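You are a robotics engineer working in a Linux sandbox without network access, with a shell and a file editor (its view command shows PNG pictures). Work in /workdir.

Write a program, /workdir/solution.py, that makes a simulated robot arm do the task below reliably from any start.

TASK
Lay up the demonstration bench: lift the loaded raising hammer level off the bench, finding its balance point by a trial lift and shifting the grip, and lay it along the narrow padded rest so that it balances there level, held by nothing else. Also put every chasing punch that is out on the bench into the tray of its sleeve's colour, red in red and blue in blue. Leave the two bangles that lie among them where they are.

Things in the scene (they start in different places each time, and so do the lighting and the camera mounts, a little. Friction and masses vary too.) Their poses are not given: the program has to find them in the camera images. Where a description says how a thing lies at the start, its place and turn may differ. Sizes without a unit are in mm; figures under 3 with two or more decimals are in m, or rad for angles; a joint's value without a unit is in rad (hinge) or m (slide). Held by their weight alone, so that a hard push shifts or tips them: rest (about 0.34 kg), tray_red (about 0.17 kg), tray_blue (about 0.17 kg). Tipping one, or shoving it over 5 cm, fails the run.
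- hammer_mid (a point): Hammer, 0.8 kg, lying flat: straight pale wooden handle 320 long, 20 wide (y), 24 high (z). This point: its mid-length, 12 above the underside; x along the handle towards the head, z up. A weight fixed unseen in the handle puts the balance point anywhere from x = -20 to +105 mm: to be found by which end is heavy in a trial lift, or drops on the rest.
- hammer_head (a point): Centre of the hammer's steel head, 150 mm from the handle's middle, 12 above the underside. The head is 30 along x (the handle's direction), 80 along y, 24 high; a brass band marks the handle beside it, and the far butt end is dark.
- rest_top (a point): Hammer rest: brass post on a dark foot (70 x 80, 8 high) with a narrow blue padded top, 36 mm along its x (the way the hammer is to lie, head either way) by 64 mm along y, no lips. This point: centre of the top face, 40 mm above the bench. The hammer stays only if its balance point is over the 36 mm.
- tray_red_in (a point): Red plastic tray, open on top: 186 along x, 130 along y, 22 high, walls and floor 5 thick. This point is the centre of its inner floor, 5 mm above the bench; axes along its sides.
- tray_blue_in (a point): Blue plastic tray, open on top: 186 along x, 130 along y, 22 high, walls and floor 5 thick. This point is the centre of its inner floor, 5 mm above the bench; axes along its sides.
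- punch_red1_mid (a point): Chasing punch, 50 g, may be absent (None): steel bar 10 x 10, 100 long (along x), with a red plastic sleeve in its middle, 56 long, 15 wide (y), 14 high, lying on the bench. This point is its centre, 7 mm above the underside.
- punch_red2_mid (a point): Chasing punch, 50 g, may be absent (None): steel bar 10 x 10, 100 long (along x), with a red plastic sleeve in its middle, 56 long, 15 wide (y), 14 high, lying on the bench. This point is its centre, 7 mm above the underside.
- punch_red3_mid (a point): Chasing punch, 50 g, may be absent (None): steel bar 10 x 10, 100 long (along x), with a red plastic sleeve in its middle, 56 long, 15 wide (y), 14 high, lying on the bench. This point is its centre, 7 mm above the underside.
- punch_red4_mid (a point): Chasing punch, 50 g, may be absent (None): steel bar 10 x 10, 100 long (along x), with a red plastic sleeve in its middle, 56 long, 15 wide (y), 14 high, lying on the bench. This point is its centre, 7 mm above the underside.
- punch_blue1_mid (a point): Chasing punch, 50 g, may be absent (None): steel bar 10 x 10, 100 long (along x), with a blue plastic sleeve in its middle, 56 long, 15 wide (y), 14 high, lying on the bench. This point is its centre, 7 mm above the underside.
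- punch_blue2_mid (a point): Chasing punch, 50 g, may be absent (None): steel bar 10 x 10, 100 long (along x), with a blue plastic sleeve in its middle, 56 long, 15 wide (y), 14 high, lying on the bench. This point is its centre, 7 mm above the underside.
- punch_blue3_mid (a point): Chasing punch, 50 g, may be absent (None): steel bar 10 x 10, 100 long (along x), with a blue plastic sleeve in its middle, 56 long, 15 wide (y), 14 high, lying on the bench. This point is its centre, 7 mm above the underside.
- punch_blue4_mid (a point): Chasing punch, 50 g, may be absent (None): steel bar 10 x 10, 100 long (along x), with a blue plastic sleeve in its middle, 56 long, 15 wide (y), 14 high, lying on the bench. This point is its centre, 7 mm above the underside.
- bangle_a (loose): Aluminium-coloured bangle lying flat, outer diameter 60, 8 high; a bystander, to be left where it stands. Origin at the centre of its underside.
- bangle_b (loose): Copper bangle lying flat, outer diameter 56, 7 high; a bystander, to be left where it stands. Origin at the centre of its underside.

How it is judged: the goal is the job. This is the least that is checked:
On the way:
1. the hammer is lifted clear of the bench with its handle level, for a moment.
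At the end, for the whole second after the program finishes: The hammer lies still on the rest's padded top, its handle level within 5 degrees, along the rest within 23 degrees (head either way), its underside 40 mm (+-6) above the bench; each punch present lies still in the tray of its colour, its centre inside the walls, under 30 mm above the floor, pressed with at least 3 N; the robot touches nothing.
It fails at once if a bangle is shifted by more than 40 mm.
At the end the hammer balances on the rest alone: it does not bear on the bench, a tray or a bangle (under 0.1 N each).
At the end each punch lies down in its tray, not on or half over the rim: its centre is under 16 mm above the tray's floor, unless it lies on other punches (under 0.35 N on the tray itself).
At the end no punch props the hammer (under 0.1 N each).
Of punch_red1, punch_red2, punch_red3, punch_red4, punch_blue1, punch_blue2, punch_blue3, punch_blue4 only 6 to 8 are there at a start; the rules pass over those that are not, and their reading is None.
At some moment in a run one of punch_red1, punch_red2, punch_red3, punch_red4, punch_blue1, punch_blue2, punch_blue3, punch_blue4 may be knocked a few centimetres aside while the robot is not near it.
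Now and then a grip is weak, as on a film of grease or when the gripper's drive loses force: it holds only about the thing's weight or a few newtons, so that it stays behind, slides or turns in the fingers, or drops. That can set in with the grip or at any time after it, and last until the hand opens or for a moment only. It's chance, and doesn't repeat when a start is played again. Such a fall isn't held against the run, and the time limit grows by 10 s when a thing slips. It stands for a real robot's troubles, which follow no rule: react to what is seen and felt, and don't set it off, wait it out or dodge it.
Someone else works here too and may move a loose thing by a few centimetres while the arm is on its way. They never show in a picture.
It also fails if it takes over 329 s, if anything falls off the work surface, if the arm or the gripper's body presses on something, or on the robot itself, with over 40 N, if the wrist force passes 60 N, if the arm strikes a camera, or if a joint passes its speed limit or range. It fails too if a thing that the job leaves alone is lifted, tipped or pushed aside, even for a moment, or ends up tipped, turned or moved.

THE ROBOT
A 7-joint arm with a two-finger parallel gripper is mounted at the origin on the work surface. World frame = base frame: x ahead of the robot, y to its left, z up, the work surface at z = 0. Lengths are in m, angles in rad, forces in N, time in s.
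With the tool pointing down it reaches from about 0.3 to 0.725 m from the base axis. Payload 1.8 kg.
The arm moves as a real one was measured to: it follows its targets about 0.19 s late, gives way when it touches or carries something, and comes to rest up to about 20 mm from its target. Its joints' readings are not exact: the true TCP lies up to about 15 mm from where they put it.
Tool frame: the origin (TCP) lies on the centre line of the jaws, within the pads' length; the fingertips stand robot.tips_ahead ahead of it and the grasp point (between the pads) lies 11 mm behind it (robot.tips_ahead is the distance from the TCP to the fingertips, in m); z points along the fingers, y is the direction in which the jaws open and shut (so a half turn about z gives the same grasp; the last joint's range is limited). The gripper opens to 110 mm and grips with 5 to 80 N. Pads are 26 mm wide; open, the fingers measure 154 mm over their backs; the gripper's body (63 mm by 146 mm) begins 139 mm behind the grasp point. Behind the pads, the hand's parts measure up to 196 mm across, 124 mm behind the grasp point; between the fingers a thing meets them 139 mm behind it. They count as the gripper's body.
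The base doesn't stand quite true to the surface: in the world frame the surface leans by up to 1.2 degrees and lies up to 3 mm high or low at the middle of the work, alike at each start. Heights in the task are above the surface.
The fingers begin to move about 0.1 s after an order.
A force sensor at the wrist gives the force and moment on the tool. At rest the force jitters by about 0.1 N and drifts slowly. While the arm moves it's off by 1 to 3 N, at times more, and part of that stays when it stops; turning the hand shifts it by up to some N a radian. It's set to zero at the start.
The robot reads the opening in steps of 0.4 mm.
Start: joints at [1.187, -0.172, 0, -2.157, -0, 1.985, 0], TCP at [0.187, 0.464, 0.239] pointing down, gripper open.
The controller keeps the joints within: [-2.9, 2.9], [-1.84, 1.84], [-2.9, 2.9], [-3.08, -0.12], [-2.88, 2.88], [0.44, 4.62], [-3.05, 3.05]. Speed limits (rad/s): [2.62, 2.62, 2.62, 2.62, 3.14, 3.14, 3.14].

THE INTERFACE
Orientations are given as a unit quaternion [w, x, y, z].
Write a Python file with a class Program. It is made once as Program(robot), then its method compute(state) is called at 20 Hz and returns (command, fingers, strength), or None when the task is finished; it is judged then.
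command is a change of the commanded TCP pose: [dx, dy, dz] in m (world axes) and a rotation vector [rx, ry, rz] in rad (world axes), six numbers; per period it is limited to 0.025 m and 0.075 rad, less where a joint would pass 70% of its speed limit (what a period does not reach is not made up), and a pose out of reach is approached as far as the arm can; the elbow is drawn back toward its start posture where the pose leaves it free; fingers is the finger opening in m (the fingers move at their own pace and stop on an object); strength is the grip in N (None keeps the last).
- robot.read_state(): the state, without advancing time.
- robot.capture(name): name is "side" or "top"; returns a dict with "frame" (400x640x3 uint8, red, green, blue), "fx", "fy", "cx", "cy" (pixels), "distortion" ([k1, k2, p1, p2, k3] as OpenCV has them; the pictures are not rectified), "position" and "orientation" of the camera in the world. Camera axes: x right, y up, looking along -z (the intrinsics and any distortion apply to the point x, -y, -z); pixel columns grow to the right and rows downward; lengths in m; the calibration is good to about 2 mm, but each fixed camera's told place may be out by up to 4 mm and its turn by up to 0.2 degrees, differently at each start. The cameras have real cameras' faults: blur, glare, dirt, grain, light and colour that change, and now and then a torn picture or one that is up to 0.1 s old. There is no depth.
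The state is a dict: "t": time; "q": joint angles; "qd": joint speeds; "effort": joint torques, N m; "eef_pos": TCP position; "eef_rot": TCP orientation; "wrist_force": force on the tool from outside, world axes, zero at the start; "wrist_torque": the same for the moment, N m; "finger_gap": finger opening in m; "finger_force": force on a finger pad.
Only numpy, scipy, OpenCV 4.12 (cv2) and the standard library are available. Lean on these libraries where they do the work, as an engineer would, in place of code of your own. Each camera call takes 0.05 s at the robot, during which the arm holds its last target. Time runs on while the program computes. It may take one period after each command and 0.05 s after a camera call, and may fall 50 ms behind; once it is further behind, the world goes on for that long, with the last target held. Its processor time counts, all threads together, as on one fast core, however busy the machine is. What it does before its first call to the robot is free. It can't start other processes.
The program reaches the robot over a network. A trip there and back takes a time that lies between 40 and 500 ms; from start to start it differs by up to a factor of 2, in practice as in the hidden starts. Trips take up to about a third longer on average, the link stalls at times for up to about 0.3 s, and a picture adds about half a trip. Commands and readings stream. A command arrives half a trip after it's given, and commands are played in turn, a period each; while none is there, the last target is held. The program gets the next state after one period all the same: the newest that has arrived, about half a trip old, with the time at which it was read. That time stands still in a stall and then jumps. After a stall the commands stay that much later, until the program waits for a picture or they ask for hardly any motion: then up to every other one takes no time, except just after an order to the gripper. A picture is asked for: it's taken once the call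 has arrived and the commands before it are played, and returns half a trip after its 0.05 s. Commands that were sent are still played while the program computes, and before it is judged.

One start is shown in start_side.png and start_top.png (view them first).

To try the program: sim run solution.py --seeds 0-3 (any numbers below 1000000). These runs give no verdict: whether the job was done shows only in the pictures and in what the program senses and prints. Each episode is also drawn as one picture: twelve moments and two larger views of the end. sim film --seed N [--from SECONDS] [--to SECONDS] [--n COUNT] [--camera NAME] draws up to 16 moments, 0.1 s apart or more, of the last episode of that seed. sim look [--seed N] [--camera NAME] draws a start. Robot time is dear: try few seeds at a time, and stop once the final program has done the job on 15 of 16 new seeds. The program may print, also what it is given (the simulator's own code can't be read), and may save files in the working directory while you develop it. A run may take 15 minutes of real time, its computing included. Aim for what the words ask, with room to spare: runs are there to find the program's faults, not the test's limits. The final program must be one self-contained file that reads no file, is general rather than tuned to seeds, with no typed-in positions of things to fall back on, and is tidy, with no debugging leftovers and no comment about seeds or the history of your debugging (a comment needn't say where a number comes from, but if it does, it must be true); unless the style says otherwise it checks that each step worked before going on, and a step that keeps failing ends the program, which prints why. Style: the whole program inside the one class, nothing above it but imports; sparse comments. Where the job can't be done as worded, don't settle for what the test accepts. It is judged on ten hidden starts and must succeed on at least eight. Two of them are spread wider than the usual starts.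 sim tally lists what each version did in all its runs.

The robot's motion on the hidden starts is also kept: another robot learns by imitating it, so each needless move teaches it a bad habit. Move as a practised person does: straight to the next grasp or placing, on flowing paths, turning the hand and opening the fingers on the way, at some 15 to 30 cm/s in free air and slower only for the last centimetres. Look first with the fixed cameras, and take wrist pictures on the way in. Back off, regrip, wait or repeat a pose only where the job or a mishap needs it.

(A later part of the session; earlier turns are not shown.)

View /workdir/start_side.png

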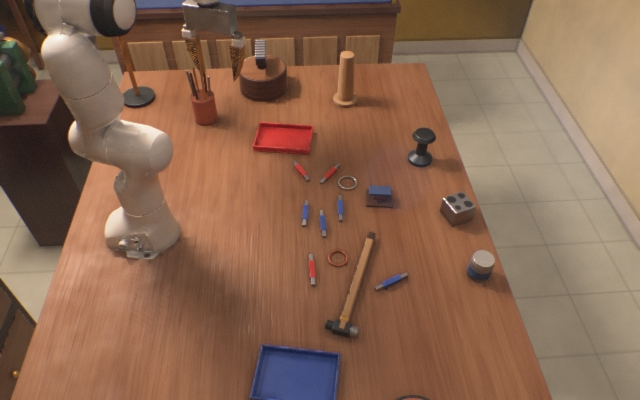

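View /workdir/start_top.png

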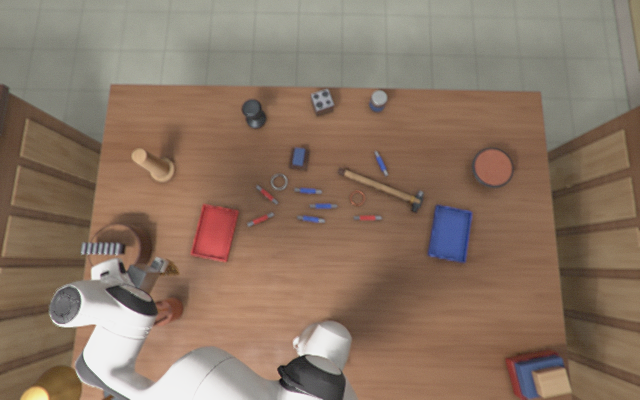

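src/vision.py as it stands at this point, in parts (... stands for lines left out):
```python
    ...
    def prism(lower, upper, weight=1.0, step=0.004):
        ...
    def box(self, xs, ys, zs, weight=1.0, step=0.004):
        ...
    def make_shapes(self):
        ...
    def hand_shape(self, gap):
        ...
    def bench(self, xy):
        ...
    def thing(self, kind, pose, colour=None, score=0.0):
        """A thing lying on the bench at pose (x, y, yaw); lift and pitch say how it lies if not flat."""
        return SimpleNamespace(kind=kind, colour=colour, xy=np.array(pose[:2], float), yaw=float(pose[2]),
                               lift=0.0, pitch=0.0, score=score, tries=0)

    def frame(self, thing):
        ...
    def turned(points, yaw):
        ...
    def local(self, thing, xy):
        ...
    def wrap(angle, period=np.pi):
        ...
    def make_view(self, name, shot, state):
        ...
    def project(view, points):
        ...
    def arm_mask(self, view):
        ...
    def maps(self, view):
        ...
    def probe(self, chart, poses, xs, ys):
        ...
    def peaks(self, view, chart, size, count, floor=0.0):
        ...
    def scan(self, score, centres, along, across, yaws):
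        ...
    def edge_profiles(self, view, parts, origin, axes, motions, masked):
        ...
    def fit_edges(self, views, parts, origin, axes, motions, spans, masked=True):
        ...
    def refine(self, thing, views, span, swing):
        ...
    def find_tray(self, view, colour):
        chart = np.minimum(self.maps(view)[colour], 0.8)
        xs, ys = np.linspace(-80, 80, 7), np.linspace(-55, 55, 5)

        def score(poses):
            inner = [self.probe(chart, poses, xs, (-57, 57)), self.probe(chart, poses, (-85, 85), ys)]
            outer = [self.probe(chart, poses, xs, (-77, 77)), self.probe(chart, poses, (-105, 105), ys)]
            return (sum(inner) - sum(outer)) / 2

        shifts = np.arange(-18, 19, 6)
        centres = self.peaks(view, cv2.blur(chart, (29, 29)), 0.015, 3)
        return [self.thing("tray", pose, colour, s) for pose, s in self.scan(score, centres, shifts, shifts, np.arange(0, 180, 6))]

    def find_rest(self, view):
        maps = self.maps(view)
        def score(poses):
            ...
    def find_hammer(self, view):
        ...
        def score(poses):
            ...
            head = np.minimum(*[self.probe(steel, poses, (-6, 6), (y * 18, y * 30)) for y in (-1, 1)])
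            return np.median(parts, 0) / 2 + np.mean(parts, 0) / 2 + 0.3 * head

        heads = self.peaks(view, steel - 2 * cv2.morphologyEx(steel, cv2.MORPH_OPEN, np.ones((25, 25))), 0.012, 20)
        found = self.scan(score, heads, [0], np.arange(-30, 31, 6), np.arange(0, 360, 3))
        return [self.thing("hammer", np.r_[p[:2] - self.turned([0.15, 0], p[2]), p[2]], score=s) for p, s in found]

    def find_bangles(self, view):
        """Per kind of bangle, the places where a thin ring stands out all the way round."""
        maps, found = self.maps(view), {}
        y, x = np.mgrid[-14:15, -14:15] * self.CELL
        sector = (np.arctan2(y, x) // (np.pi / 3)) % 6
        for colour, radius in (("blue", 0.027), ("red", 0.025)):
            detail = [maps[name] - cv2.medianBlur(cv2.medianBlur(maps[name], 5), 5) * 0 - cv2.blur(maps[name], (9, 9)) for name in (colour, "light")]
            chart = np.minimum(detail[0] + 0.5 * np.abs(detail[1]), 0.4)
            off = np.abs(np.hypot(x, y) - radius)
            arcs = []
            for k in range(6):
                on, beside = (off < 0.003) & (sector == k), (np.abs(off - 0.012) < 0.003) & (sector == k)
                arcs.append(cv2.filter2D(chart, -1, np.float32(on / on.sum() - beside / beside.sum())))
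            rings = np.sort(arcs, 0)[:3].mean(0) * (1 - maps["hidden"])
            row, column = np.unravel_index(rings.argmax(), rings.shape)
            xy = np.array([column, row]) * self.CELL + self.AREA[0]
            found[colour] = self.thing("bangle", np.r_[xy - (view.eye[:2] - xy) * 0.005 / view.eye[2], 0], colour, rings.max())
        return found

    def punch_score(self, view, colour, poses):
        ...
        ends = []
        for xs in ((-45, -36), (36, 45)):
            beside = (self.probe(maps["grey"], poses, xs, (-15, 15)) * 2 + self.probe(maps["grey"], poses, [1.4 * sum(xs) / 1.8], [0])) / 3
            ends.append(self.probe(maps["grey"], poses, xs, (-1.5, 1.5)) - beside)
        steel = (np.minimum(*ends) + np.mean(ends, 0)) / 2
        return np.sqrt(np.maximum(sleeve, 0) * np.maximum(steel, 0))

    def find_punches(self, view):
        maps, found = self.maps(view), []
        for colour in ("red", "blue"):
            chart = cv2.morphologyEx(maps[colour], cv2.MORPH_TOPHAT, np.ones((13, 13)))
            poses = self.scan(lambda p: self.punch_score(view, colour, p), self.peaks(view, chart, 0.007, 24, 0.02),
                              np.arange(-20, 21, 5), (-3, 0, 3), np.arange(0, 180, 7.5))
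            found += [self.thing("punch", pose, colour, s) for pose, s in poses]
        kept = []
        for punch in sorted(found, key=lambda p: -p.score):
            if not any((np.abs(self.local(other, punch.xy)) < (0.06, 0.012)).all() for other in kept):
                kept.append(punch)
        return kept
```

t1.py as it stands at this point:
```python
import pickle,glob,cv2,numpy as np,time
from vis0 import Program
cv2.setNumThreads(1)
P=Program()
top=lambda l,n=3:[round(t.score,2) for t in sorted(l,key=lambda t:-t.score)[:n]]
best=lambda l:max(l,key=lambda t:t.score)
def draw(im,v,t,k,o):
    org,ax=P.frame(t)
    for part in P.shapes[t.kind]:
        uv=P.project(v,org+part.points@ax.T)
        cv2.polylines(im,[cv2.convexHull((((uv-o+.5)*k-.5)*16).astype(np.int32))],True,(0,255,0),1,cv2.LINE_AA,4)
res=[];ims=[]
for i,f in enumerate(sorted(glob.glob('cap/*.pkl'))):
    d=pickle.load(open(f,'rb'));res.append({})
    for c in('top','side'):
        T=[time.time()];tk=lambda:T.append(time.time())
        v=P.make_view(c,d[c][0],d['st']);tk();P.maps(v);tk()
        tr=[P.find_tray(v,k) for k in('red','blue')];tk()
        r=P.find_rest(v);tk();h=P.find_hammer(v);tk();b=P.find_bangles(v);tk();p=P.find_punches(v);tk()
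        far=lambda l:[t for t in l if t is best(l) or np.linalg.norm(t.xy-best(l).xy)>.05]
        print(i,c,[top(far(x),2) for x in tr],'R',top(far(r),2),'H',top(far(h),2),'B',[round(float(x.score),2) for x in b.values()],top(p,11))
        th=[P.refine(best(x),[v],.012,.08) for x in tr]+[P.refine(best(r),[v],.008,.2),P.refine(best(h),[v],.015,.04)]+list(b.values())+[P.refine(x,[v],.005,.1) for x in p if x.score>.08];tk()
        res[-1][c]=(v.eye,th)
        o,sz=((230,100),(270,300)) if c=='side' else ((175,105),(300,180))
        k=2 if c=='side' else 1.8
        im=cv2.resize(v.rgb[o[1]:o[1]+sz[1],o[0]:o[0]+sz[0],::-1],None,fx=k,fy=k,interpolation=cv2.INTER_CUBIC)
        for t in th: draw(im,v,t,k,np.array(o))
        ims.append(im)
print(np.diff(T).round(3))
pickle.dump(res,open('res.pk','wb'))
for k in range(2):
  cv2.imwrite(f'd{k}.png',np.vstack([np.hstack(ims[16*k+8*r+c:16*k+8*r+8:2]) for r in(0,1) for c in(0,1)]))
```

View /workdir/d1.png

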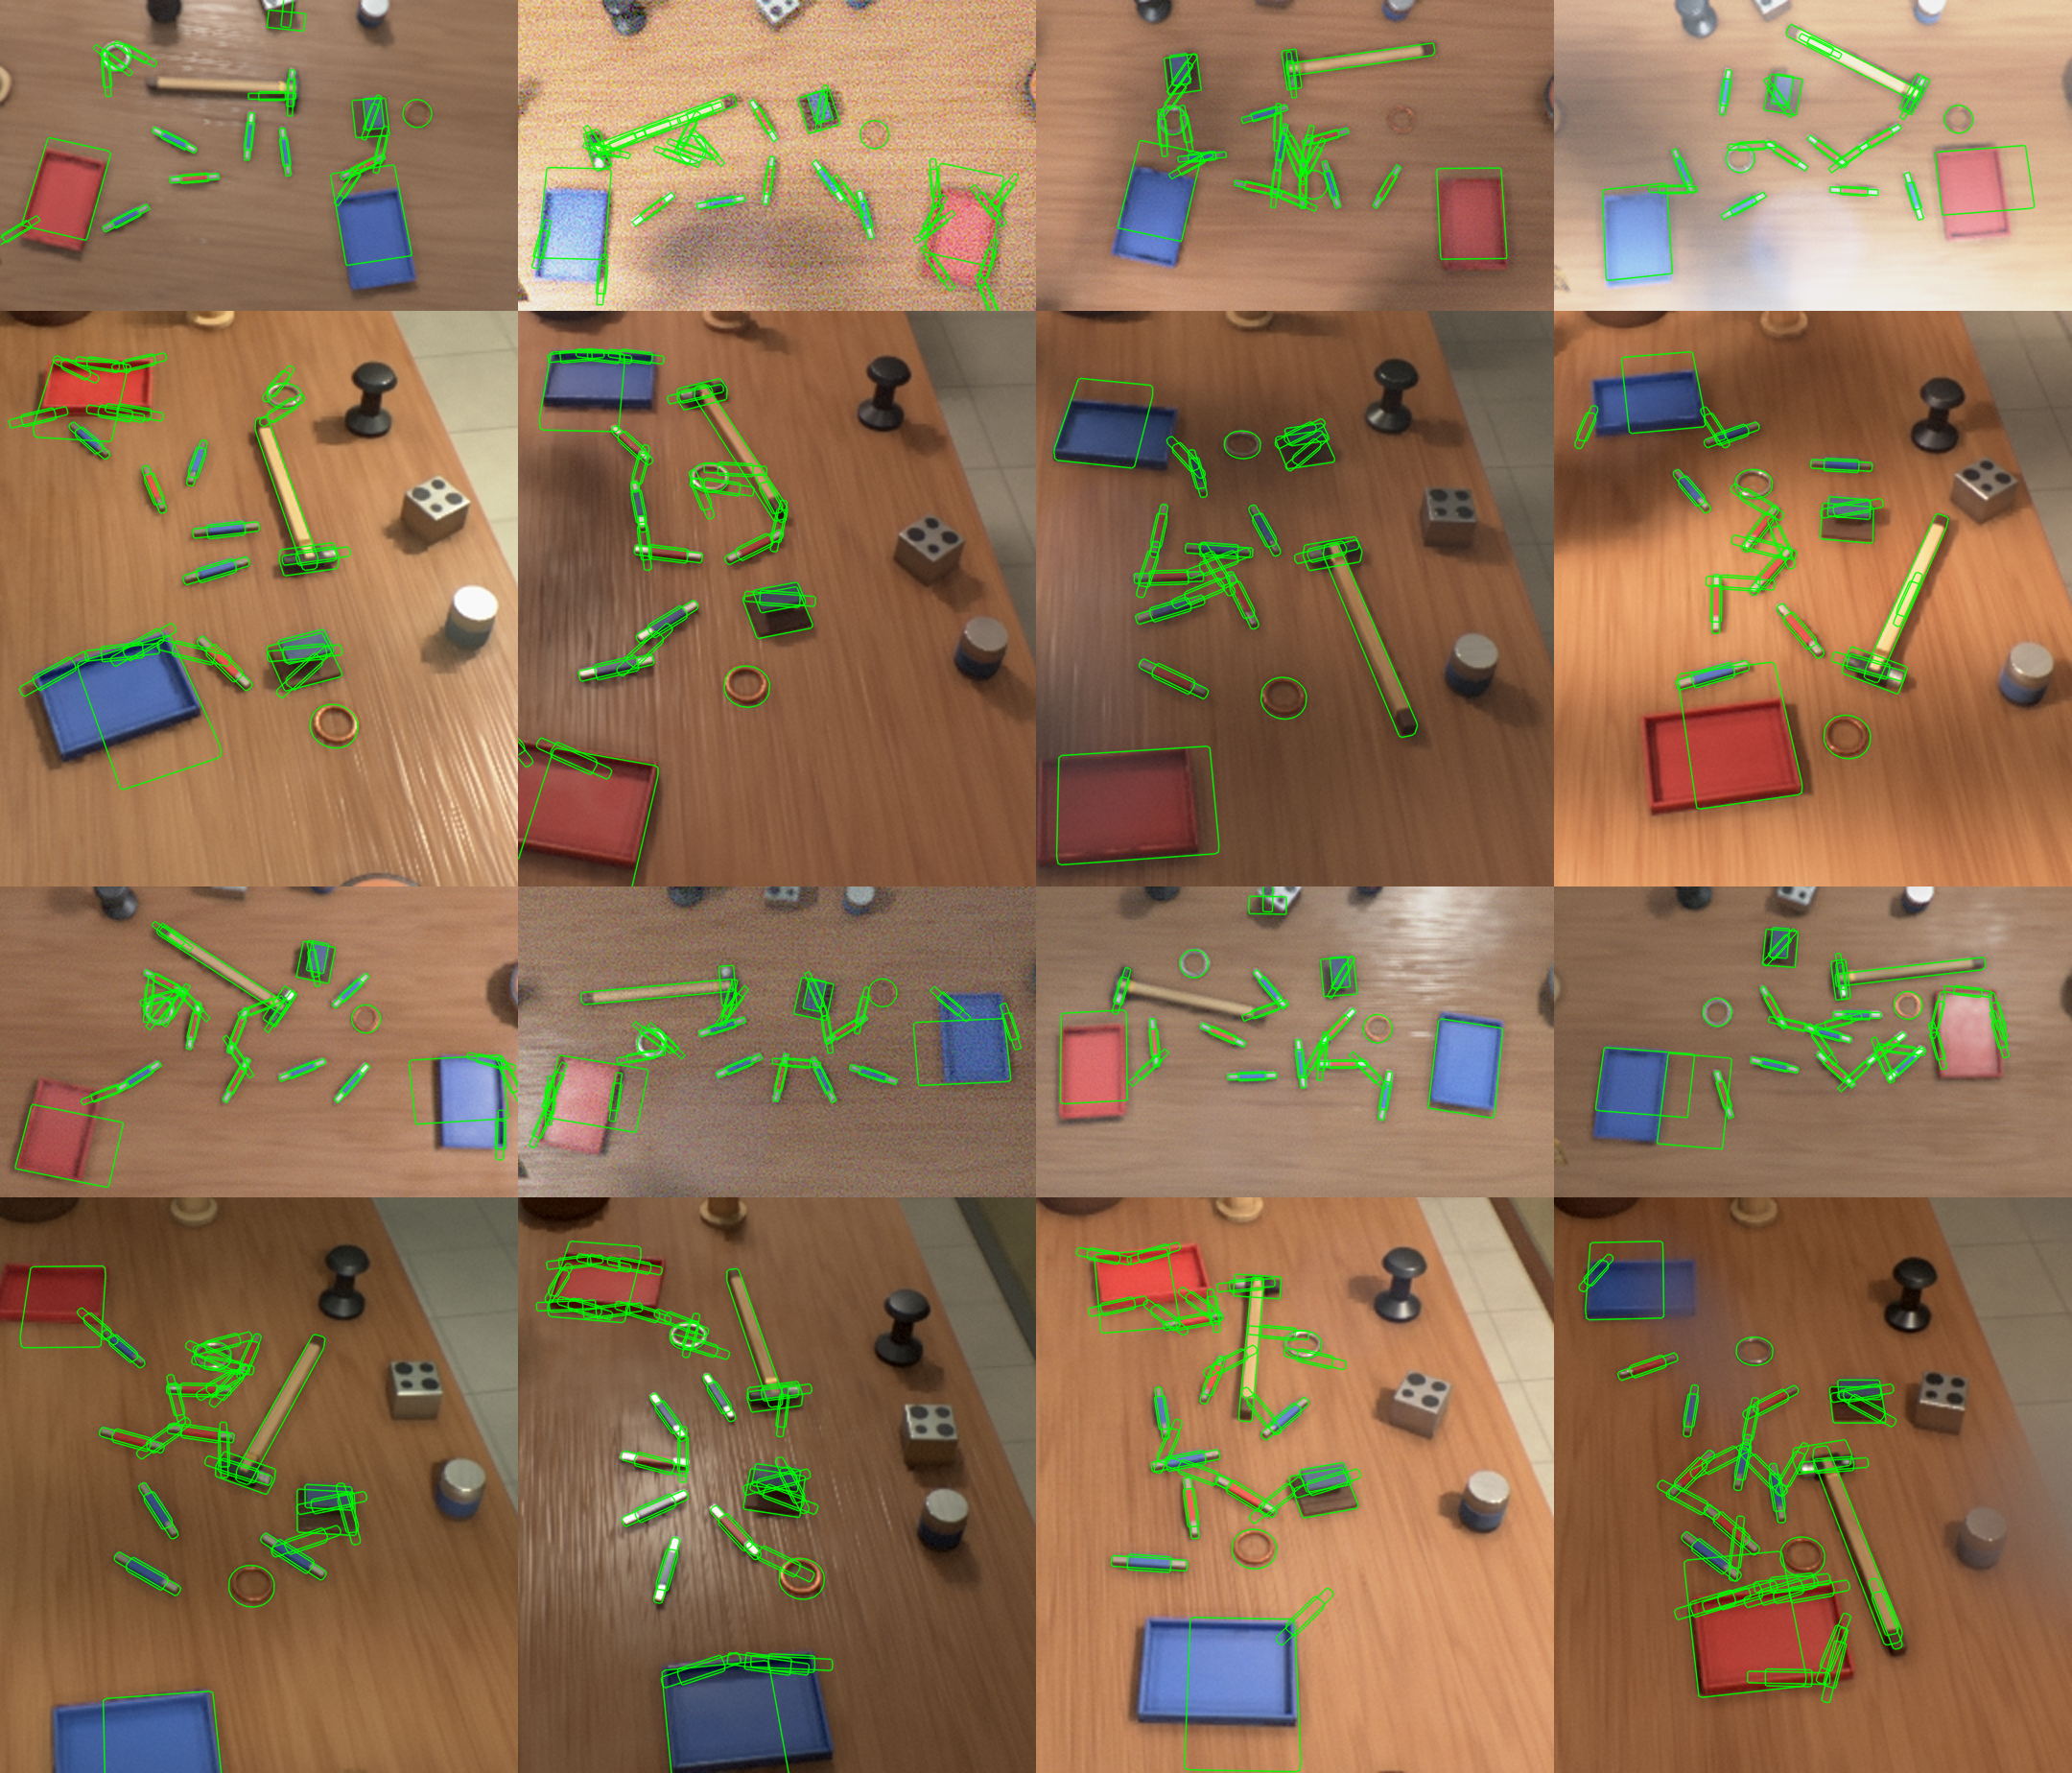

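```bash
cd /workdir; python3 - <<'E'
s=open('src/vision.py').read()
s=s.replace("centres = self.peaks(view, cv2.blur(chart, (29, 29)), 0.015, 3)","centres = self.peaks(view, chart, 0.05, 3)")
s=s.replace("shifts = np.arange(-18, 19, 6)","shifts = np.arange(-24, 25, 6)")
a=s.index("    def find_bangles"); b=s.index("    def find_punches")
s=s[:a]+'''    def find_bangle(self, view, colour):
        """Places where a thin ring stands out all the way round: aluminium is bluer than the bench, copper redder."""
        maps = self.maps(view)
        tint, light = (maps[name] - cv2.blur(maps[name], (11, 11)) for name in (colour, "light"))
        chart = np.minimum(tint + 0.5 * np.abs(light), 0.4)
        radius = {"blue": 0.027, "red": 0.025}[colour]
        rings = np.zeros_like(chart)
        for angle in np.linspace(0, 2 * np.pi, 16, endpoint=False):
            inner, on, outer = (np.roll(chart, np.round(self.turned([r / self.CELL, 0], angle)).astype(int), (1, 0))
                                for r in (radius - 0.012, radius, radius + 0.012))
            rings += np.clip(on - np.maximum(inner, outer), -0.1, 0.2) / 16
        rings *= 1 - maps["hidden"]
        found = []
        for xy in self.peaks(view, rings, 0.002, 3):
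            score = self.probe(rings, np.r_[xy, 0][None], [0], [0])[0]
            found.append(self.thing("bangle", np.r_[xy - (view.eye[:2] - xy) * 0.005 / view.eye[2], 0], colour, score))
        return found

    def steel_score(self, view, poses):
        """High where both ends of a punch at that pose are greyer than what lies round them."""
        grey, ends = self.maps(view)["grey"], []
        for side in (-1, 1):
            xs = (35 * side, 44 * side)
            beside = [self.probe(grey, poses, *patch) for patch in ((xs, [-16]), (xs, [16]), ([62 * side], [0]))]
            ends.append(self.probe(grey, poses, xs, (-1.5, 1.5)) - np.median(beside, 0))
        return 0.75 * np.minimum(*ends) + 0.25 * np.maximum(*ends)

    def punch_score(self, view, colour, poses):
        """High where a sleeve of this colour lies between two steel ends."""
        chart, sleeve = self.maps(view)[colour], []
        for xs in ((-22, -15), (-5, 5), (15, 22)):
            beside = np.maximum(*[self.probe(chart, poses, xs, [y]) for y in (-18, 18)])
            sleeve.append(self.probe(chart, poses, xs, (-3, 3)) - beside)
        return np.sqrt(np.maximum(np.min(sleeve, 0), 0) * np.maximum(self.steel_score(view, poses), 0))

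'''+s[b:]
s=s.replace("""if not any((np.abs(self.local(other, punch.xy)) < (0.06, 0.012)).all() for other in kept):""","""if not any((np.abs(self.local(other, punch.xy)) < (0.06, 0.012)).all() for other in kept):""")
s=s.replace("score=score, tries=0","score=float(score), tries=0")
open('src/vision.py','w').write(s)
s=open('t1.py').read()
s=s.replace("b=P.find_bangles(v)","b=[P.find_bangle(v,k) for k in('red','blue')]").replace("[round(float(x.score),2) for x in b.values()],top(p,11))","[top(x,2) for x in b])\n        print('    ',' '.join('%.2f/%.1f'%(x.score,P.refine(x,[v],.005,.1).fit) for x in p[:11]))\n        print('    H',' '.join('%.2f/%.1f'%(x.score,P.refine(x,[v],.015,.04).fit) for x in h[:4]))").replace("list(b.values())","[best(x) for x in b]").replace("x.score>.08","x.score>.2")
open('t1.py','w').write(s)
E
cat src/head0.py src/vision.py > vis0.py; python3 t1.py
```

View /workdir/d1.png

```text
0 top [[0.74, 0.15], [0.86, 0.11]] R [0.52, 0.03] H [0.58, 0.25] B [[0.13, 0.07], [0.17, 0.08]]
     0.52/2.6 0.45/2.6 0.30/2.4 0.23/2.3 0.22/2.5 0.22/2.4 0.19/1.6 0.07/1.8 0.07/1.3 0.06/1.8 0.04/1.4
    H 0.58/1.9 0.58/1.9 0.39/1.8 0.25/1.4
0 side [[0.7, 0.24], [0.8, 0.19]] R [0.73, 0.1] H [0.61, 0.28] B [[0.2, 0.09], [0.19, 0.08]]
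     0.66/2.1 0.65/2.4 0.60/1.9 0.56/2.1 0.53/2.2 0.50/2.3 0.22/1.5 0.20/1.4 0.19/1.7 0.15/1.7 0.13/1.6
    H 0.61/2.1 0.59/2.0 0.40/2.0 0.28/1.3
1 top [[0.87, 0.2], [0.9, 0.17]] R [0.68, 0.14] H [0.58, 0.3] B [[0.11, 0.08], [0.2, 0.08]]
     0.55/2.8 0.54/2.8 0.54/2.6 0.54/2.3 0.52/2.8 0.51/2.6 0.47/2.8 0.43/2.8 0.19/1.5 0.19/1.8 0.07/1.3
    H 0.58/2.1 0.57/2.1 0.42/2.0 0.30/1.3
1 side [[0.86, 0.24], [0.67, 0.11]] R [0.92, 0.1] H [0.61, 0.3] B [[0.17, 0.1], [0.2, 0.08]]
     0.72/2.3 0.71/2.0 0.70/2.2 0.67/2.1 0.61/2.4 0.60/2.3 0.59/2.1 0.57/2.2 0.17/1.5 0.16/2.0 0.15/1.3
    H 0.61/2.0 0.61/2.0 0.44/1.8 0.30/1.3
2 top [[0.76, 0.1], [0.8, 0.07]] R [0.69, 0.05] H [0.6, 0.3] B [[0.12, 0.08], [0.2, 0.06]]
     0.46/2.7 0.45/2.9 0.45/2.8 0.42/2.9 0.41/2.7 0.39/2.8 0.32/2.7 0.17/1.9 0.13/1.6 0.06/1.1 0.04/1.9
    H 0.60/2.1 0.59/2.1 0.42/2.0 0.30/1.2
2 side [[0.63, 0.22], [0.78, 0.18]] R [0.86, 0.18] H [0.62, 0.31] B [[0.14, 0.09], [0.19, 0.05]]
     0.62/2.2 0.61/2.1 0.61/2.4 0.49/2.3 0.49/2.2 0.46/2.3 0.38/1.7 0.37/2.0 0.25/1.7 0.18/1.4 0.15/1.3
    H 0.62/2.1 0.42/1.9 0.31/1.2 0.21/1.4
3 top [[0.77, 0.26], [0.85, 0.13]] R [0.74, 0.08] H [0.61, 0.34] B [[0.05, 0.05], [0.2, 0.08]]
     0.70/2.2 0.69/2.2 0.69/2.4 0.66/2.3 0.58/2.0 0.52/1.9 0.52/1.9 0.27/1.4 0.11/1.0 0.09/1.4 0.08/1.5
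    H 0.61/1.6 0.61/1.6 0.42/1.5 0.34/1.2
3 side [[0.64, 0.26], [0.63, 0.2]] R [0.57, 0.24] H [0.62, 0.46] B [[0.19, 0.09], [0.2, 0.08]]
     0.67/2.1 0.59/2.7 0.59/2.3 0.46/2.1 0.37/2.3 0.37/2.3 0.34/2.1 0.32/1.5 0.24/2.1 0.21/1.3 0.16/2.1
    H 0.62/2.1 0.59/2.1 0.46/1.3 0.45/1.3
4 top [[0.74, 0.23], [0.79, 0.11]] R [0.6, 0.1] H [0.54, 0.37] B [[0.16, 0.09], [0.2, 0.08]]
     0.58/2.5 0.58/2.6 0.56/2.6 0.55/2.6 0.54/2.4 0.53/2.5 0.52/2.7 0.50/2.4 0.21/1.8 0.07/1.1 0.06/1.3
    H 0.54/1.9 0.54/1.9 0.42/1.8 0.37/1.7
4 side [[0.64, 0.35], [0.8, 0.1]] R [0.59, 0.24] H [0.58, 0.34] B [[0.2, 0.09], [0.2, 0.08]]
     0.64/2.3 0.62/2.4 0.52/2.3 0.51/2.4 0.49/2.2 0.48/2.3 0.45/2.1 0.43/2.2 0.19/1.5 0.19/1.6 0.17/1.3
    H 0.58/1.9 0.56/1.9 0.37/1.8 0.34/1.8
5 top [[0.85, 0.32], [0.88, 0.18]] R [0.71, 0.07] H [0.58, 0.29] B [[0.12, 0.08], [0.19, 0.08]]
     0.64/2.9 0.62/2.7 0.61/2.9 0.59/2.7 0.53/2.6 0.53/2.7 0.19/1.8 0.08/1.4 0.05/1.5 0.05/1.2 0.03/1.5
    H 0.58/1.9 0.58/1.9 0.43/1.7 0.29/1.4
5 side [[0.73, 0.36], [0.64, 0.2]] R [0.83, 0.2] H [0.62, 0.32] B [[0.17, 0.12], [0.19, 0.09]]
     0.84/2.0 0.82/2.0 0.67/1.8 0.66/1.9 0.59/1.9 0.54/1.9 0.24/2.1 0.22/1.3 0.22/1.3 0.20/1.3 0.19/1.5
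    H 0.62/1.8 0.62/1.8 0.44/1.7 0.32/1.2
6 top [[0.85, 0.26], [0.89, 0.14]] R [0.76, 0.06] H [0.58, 0.34] B [[0.1, 0.07], [0.2, 0.09]]
     0.71/2.0 0.71/2.3 0.65/2.1 0.63/1.9 0.62/1.8 0.62/2.2 0.56/1.9 0.52/1.8 0.23/1.4 0.10/1.1 0.09/1.3
    H 0.58/1.6 0.58/1.6 0.42/1.4 0.34/1.3
6 side [[0.79, 0.21], [0.66, 0.13]] R [0.86, 0.29] H [0.62, 0.29] B [[0.19, 0.09], [0.2, 0.08]]
     0.76/2.3 0.73/2.2 0.68/2.3 0.67/2.0 0.62/1.9 0.62/2.3 0.61/2.2 0.58/1.8 0.22/1.4 0.17/1.4 0.11/1.3
    H 0.62/1.9 0.39/1.8 0.29/1.1 0.27/1.4
7 top [[0.92, 0.17], [0.84, 0.16]] R [0.75, 0.1] H [0.58, 0.4] B [[0.15, 0.09], [0.2, 0.08]]
     0.66/2.6 0.65/2.8 0.64/2.8 0.62/3.0 0.61/2.7 0.61/2.8 0.57/2.5 0.18/1.6 0.07/1.4 0.05/1.1 0.04/1.6
    H 0.58/2.0 0.57/2.0 0.41/1.9 0.40/1.8
7 side [[0.75, 0.2], [0.82, 0.2]] R [0.83, 0.12] H [0.61, 0.37] B [[0.18, 0.08], [0.2, 0.08]]
     0.70/2.3 0.69/2.3 0.65/2.3 0.63/2.2 0.58/2.4 0.57/2.3 0.57/2.5 0.17/1.6 0.13/1.3 0.08/1.2 0.07/1.8
    H 0.61/2.0 0.61/2.0 0.41/2.0 0.37/1.9
8 top [[0.89, 0.26], [0.81, 0.12]] R [0.62, 0.04] H [0.46, 0.39] B [[0.13, 0.09], [0.2, 0.07]]
     0.60/2.6 0.59/3.0 0.58/2.5 0.58/3.0 0.57/2.3 0.52/2.6 0.16/1.9 0.09/1.2 0.08/1.5 0.07/1.2 0.06/1.5
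    H 0.46/1.4 0.39/1.8 0.28/1.7 0.28/1.7
8 side [[0.63, 0.31], [0.75, 0.14]] R [0.71, 0.23] H [0.63, 0.3] B [[0.14, 0.09], [0.19, 0.09]]
     0.69/2.5 0.65/1.9 0.64/2.2 0.63/2.2 0.59/2.1 0.51/2.2 0.19/1.8 0.16/1.4 0.16/1.4 0.10/1.6 0.08/1.2
    H 0.63/2.0 0.40/1.7 0.30/1.3 0.29/1.2
9 top [[0.77, 0.25], [0.72, 0.13]] R [0.74, 0.04] H [0.51, 0.27] B [[0.1, 0.07], [0.2, 0.07]]
     0.58/2.0 0.58/2.0 0.53/1.8 0.50/1.7 0.46/1.8 0.43/1.9 0.26/1.5 0.25/1.5 0.20/1.5 0.16/1.4 0.10/1.2
    H 0.51/1.5 0.51/1.5 0.36/1.4 0.31/1.4
9 side [[0.75, 0.18], [0.6, 0.11]] R [0.65, 0.08] H [0.62, 0.28] B [[0.19, 0.08], [0.2, 0.08]]
     0.55/2.6 0.51/2.1 0.47/2.1 0.38/2.3 0.36/2.4 0.33/2.1 0.16/1.3 0.12/2.0 0.12/2.1 0.11/1.5 0.10/2.2
    H 0.62/1.8 0.55/1.9 0.39/1.7 0.28/1.2
10 top [[0.77, 0.26], [0.92, 0.21]] R [0.74, 0.12] H [0.62, 0.31] B [[0.13, 0.12], [0.2, 0.08]]
     0.64/2.6 0.64/2.5 0.61/2.3 0.60/2.6 0.58/2.2 0.56/2.3 0.52/2.4 0.51/2.6 0.21/1.7 0.07/1.3 0.06/1.4
    H 0.62/1.9 0.62/1.9 0.43/1.7 0.31/1.4
10 side [[0.52, 0.23], [0.68, 0.18]] R [0.61, 0.26] H [0.63, 0.33] B [[0.19, 0.08], [0.17, 0.07]]
     0.59/2.2 0.55/2.1 0.54/2.3 0.46/1.8 0.46/2.0 0.41/1.8 0.38/2.1 0.35/2.1 0.18/1.5 0.15/1.4 0.12/1.1
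    H 0.63/1.7 0.62/1.7 0.44/1.5 0.33/1.5
11 top [[0.55, 0.17], [0.63, 0.11]] R [0.31, 0.04] H [0.54, 0.37] B [[0.08, 0.07], [0.19, 0.04]]
     0.49/2.8 0.43/2.7 0.38/2.5 0.37/2.4 0.37/2.5 0.35/2.7 0.32/2.5 0.31/2.3 0.21/2.0 0.17/1.5 0.08/1.3
    H 0.54/2.1 0.54/2.1 0.38/1.9 0.37/1.8
11 side [[0.88, 0.12], [0.67, 0.19]] R [0.41, 0.14] H [0.62, 0.39] B [[0.18, 0.09], [0.19, 0.07]]
     0.71/2.3 0.69/2.2 0.64/2.2 0.63/2.1 0.55/2.1 0.55/2.3 0.52/2.3 0.49/2.3 0.44/1.8 0.42/1.8 0.17/1.5
    H 0.62/2.1 0.41/2.0 0.39/1.6 0.38/1.7
12 top [[0.78, 0.21], [0.83, 0.18]] R [0.7, 0.06] H [0.52, 0.31] B [[0.16, 0.09], [0.2, 0.05]]
     0.71/2.7 0.69/2.7 0.66/2.8 0.64/2.6 0.57/2.1 0.56/2.4 0.53/2.3 0.51/2.3 0.23/1.7 0.10/1.7 0.10/1.7
    H 0.52/2.0 0.51/2.0 0.37/1.8 0.31/1.7
12 side [[0.7, 0.3], [0.64, 0.18]] R [0.98, 0.19] H [0.64, 0.3] B [[0.18, 0.09], [0.2, 0.07]]
     0.85/2.4 0.78/2.1 0.76/2.2 0.74/2.2 0.62/2.4 0.57/2.3 0.57/2.3 0.55/2.2 0.22/1.4 0.14/1.3 0.11/1.7
    H 0.64/1.8 0.41/1.7 0.30/1.2 0.29/1.2
13 top [[0.55, 0.18], [0.83, 0.15]] R [0.58, 0.05] H [0.48, 0.31] B [[0.13, 0.09], [0.2, 0.06]]
     0.56/2.1 0.56/2.1 0.52/2.1 0.52/2.0 0.50/2.3 0.48/1.9 0.14/1.5 0.10/1.1 0.07/1.1 0.06/1.6 0.06/1.1
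    H 0.48/1.5 0.47/1.5 0.32/1.4 0.31/1.4
13 side [[0.6, 0.24], [0.83, 0.14]] R [0.66, 0.18] H [0.54, 0.41] B [[0.2, 0.09], [0.2, 0.07]]
     0.51/2.4 0.41/2.5 0.36/2.0 0.31/2.3 0.27/1.5 0.24/2.2 0.24/2.0 0.17/1.6 0.13/1.6 0.12/1.1 0.12/1.4
    H 0.54/2.0 0.53/2.0 0.41/1.3 0.23/1.7
14 top [[0.88, 0.2], [0.81, 0.16]] R [0.45, 0.05] H [0.48, 0.45] B [[0.19, 0.09], [0.2, 0.07]]
     0.54/2.7 0.53/2.6 0.53/2.2 0.52/2.5 0.51/2.8 0.49/2.4 0.48/2.5 0.46/2.5 0.16/1.6 0.07/1.3 0.06/1.2
    H 0.48/1.3 0.45/1.8 0.45/1.8 0.30/1.7
14 side [[0.64, 0.25], [0.78, 0.13]] R [0.74, 0.14] H [0.61, 0.3] B [[0.19, 0.1], [0.19, 0.08]]
     0.71/2.3 0.65/2.2 0.62/2.2 0.61/2.2 0.56/2.2 0.51/2.1 0.51/2.3 0.48/2.0 0.17/1.3 0.12/1.5 0.06/1.3
    H 0.61/2.1 0.60/2.0 0.39/2.0 0.30/1.3
15 top [[0.27, 0.25], [0.82, 0.12]] R [0.7, 0.09] H [0.39, 0.33] B [[0.2, 0.1], [0.2, 0.07]]
     0.61/2.6 0.59/2.5 0.57/2.4 0.55/2.5 0.48/2.8 0.47/2.5 0.47/2.6 0.36/2.3 0.21/1.7 0.07/2.0 0.07/1.6
    H 0.39/1.8 0.38/1.8 0.33/1.3 0.29/1.3
15 side [[0.87, 0.28], [0.54, 0.19]] R [1.0, 0.1] H [0.61, 0.37] B [[0.19, 0.1], [0.15, 0.06]]
     0.78/2.4 0.78/2.0 0.74/2.4 0.67/2.2 0.61/2.3 0.57/2.4 0.44/2.3 0.43/2.4 0.23/1.6 0.17/1.8 0.12/1.3
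    H 0.61/1.9 0.60/1.9 0.40/1.9 0.37/1.7
[0.006 0.014 0.017 0.011 0.046 0.008 0.091 0.081]
```

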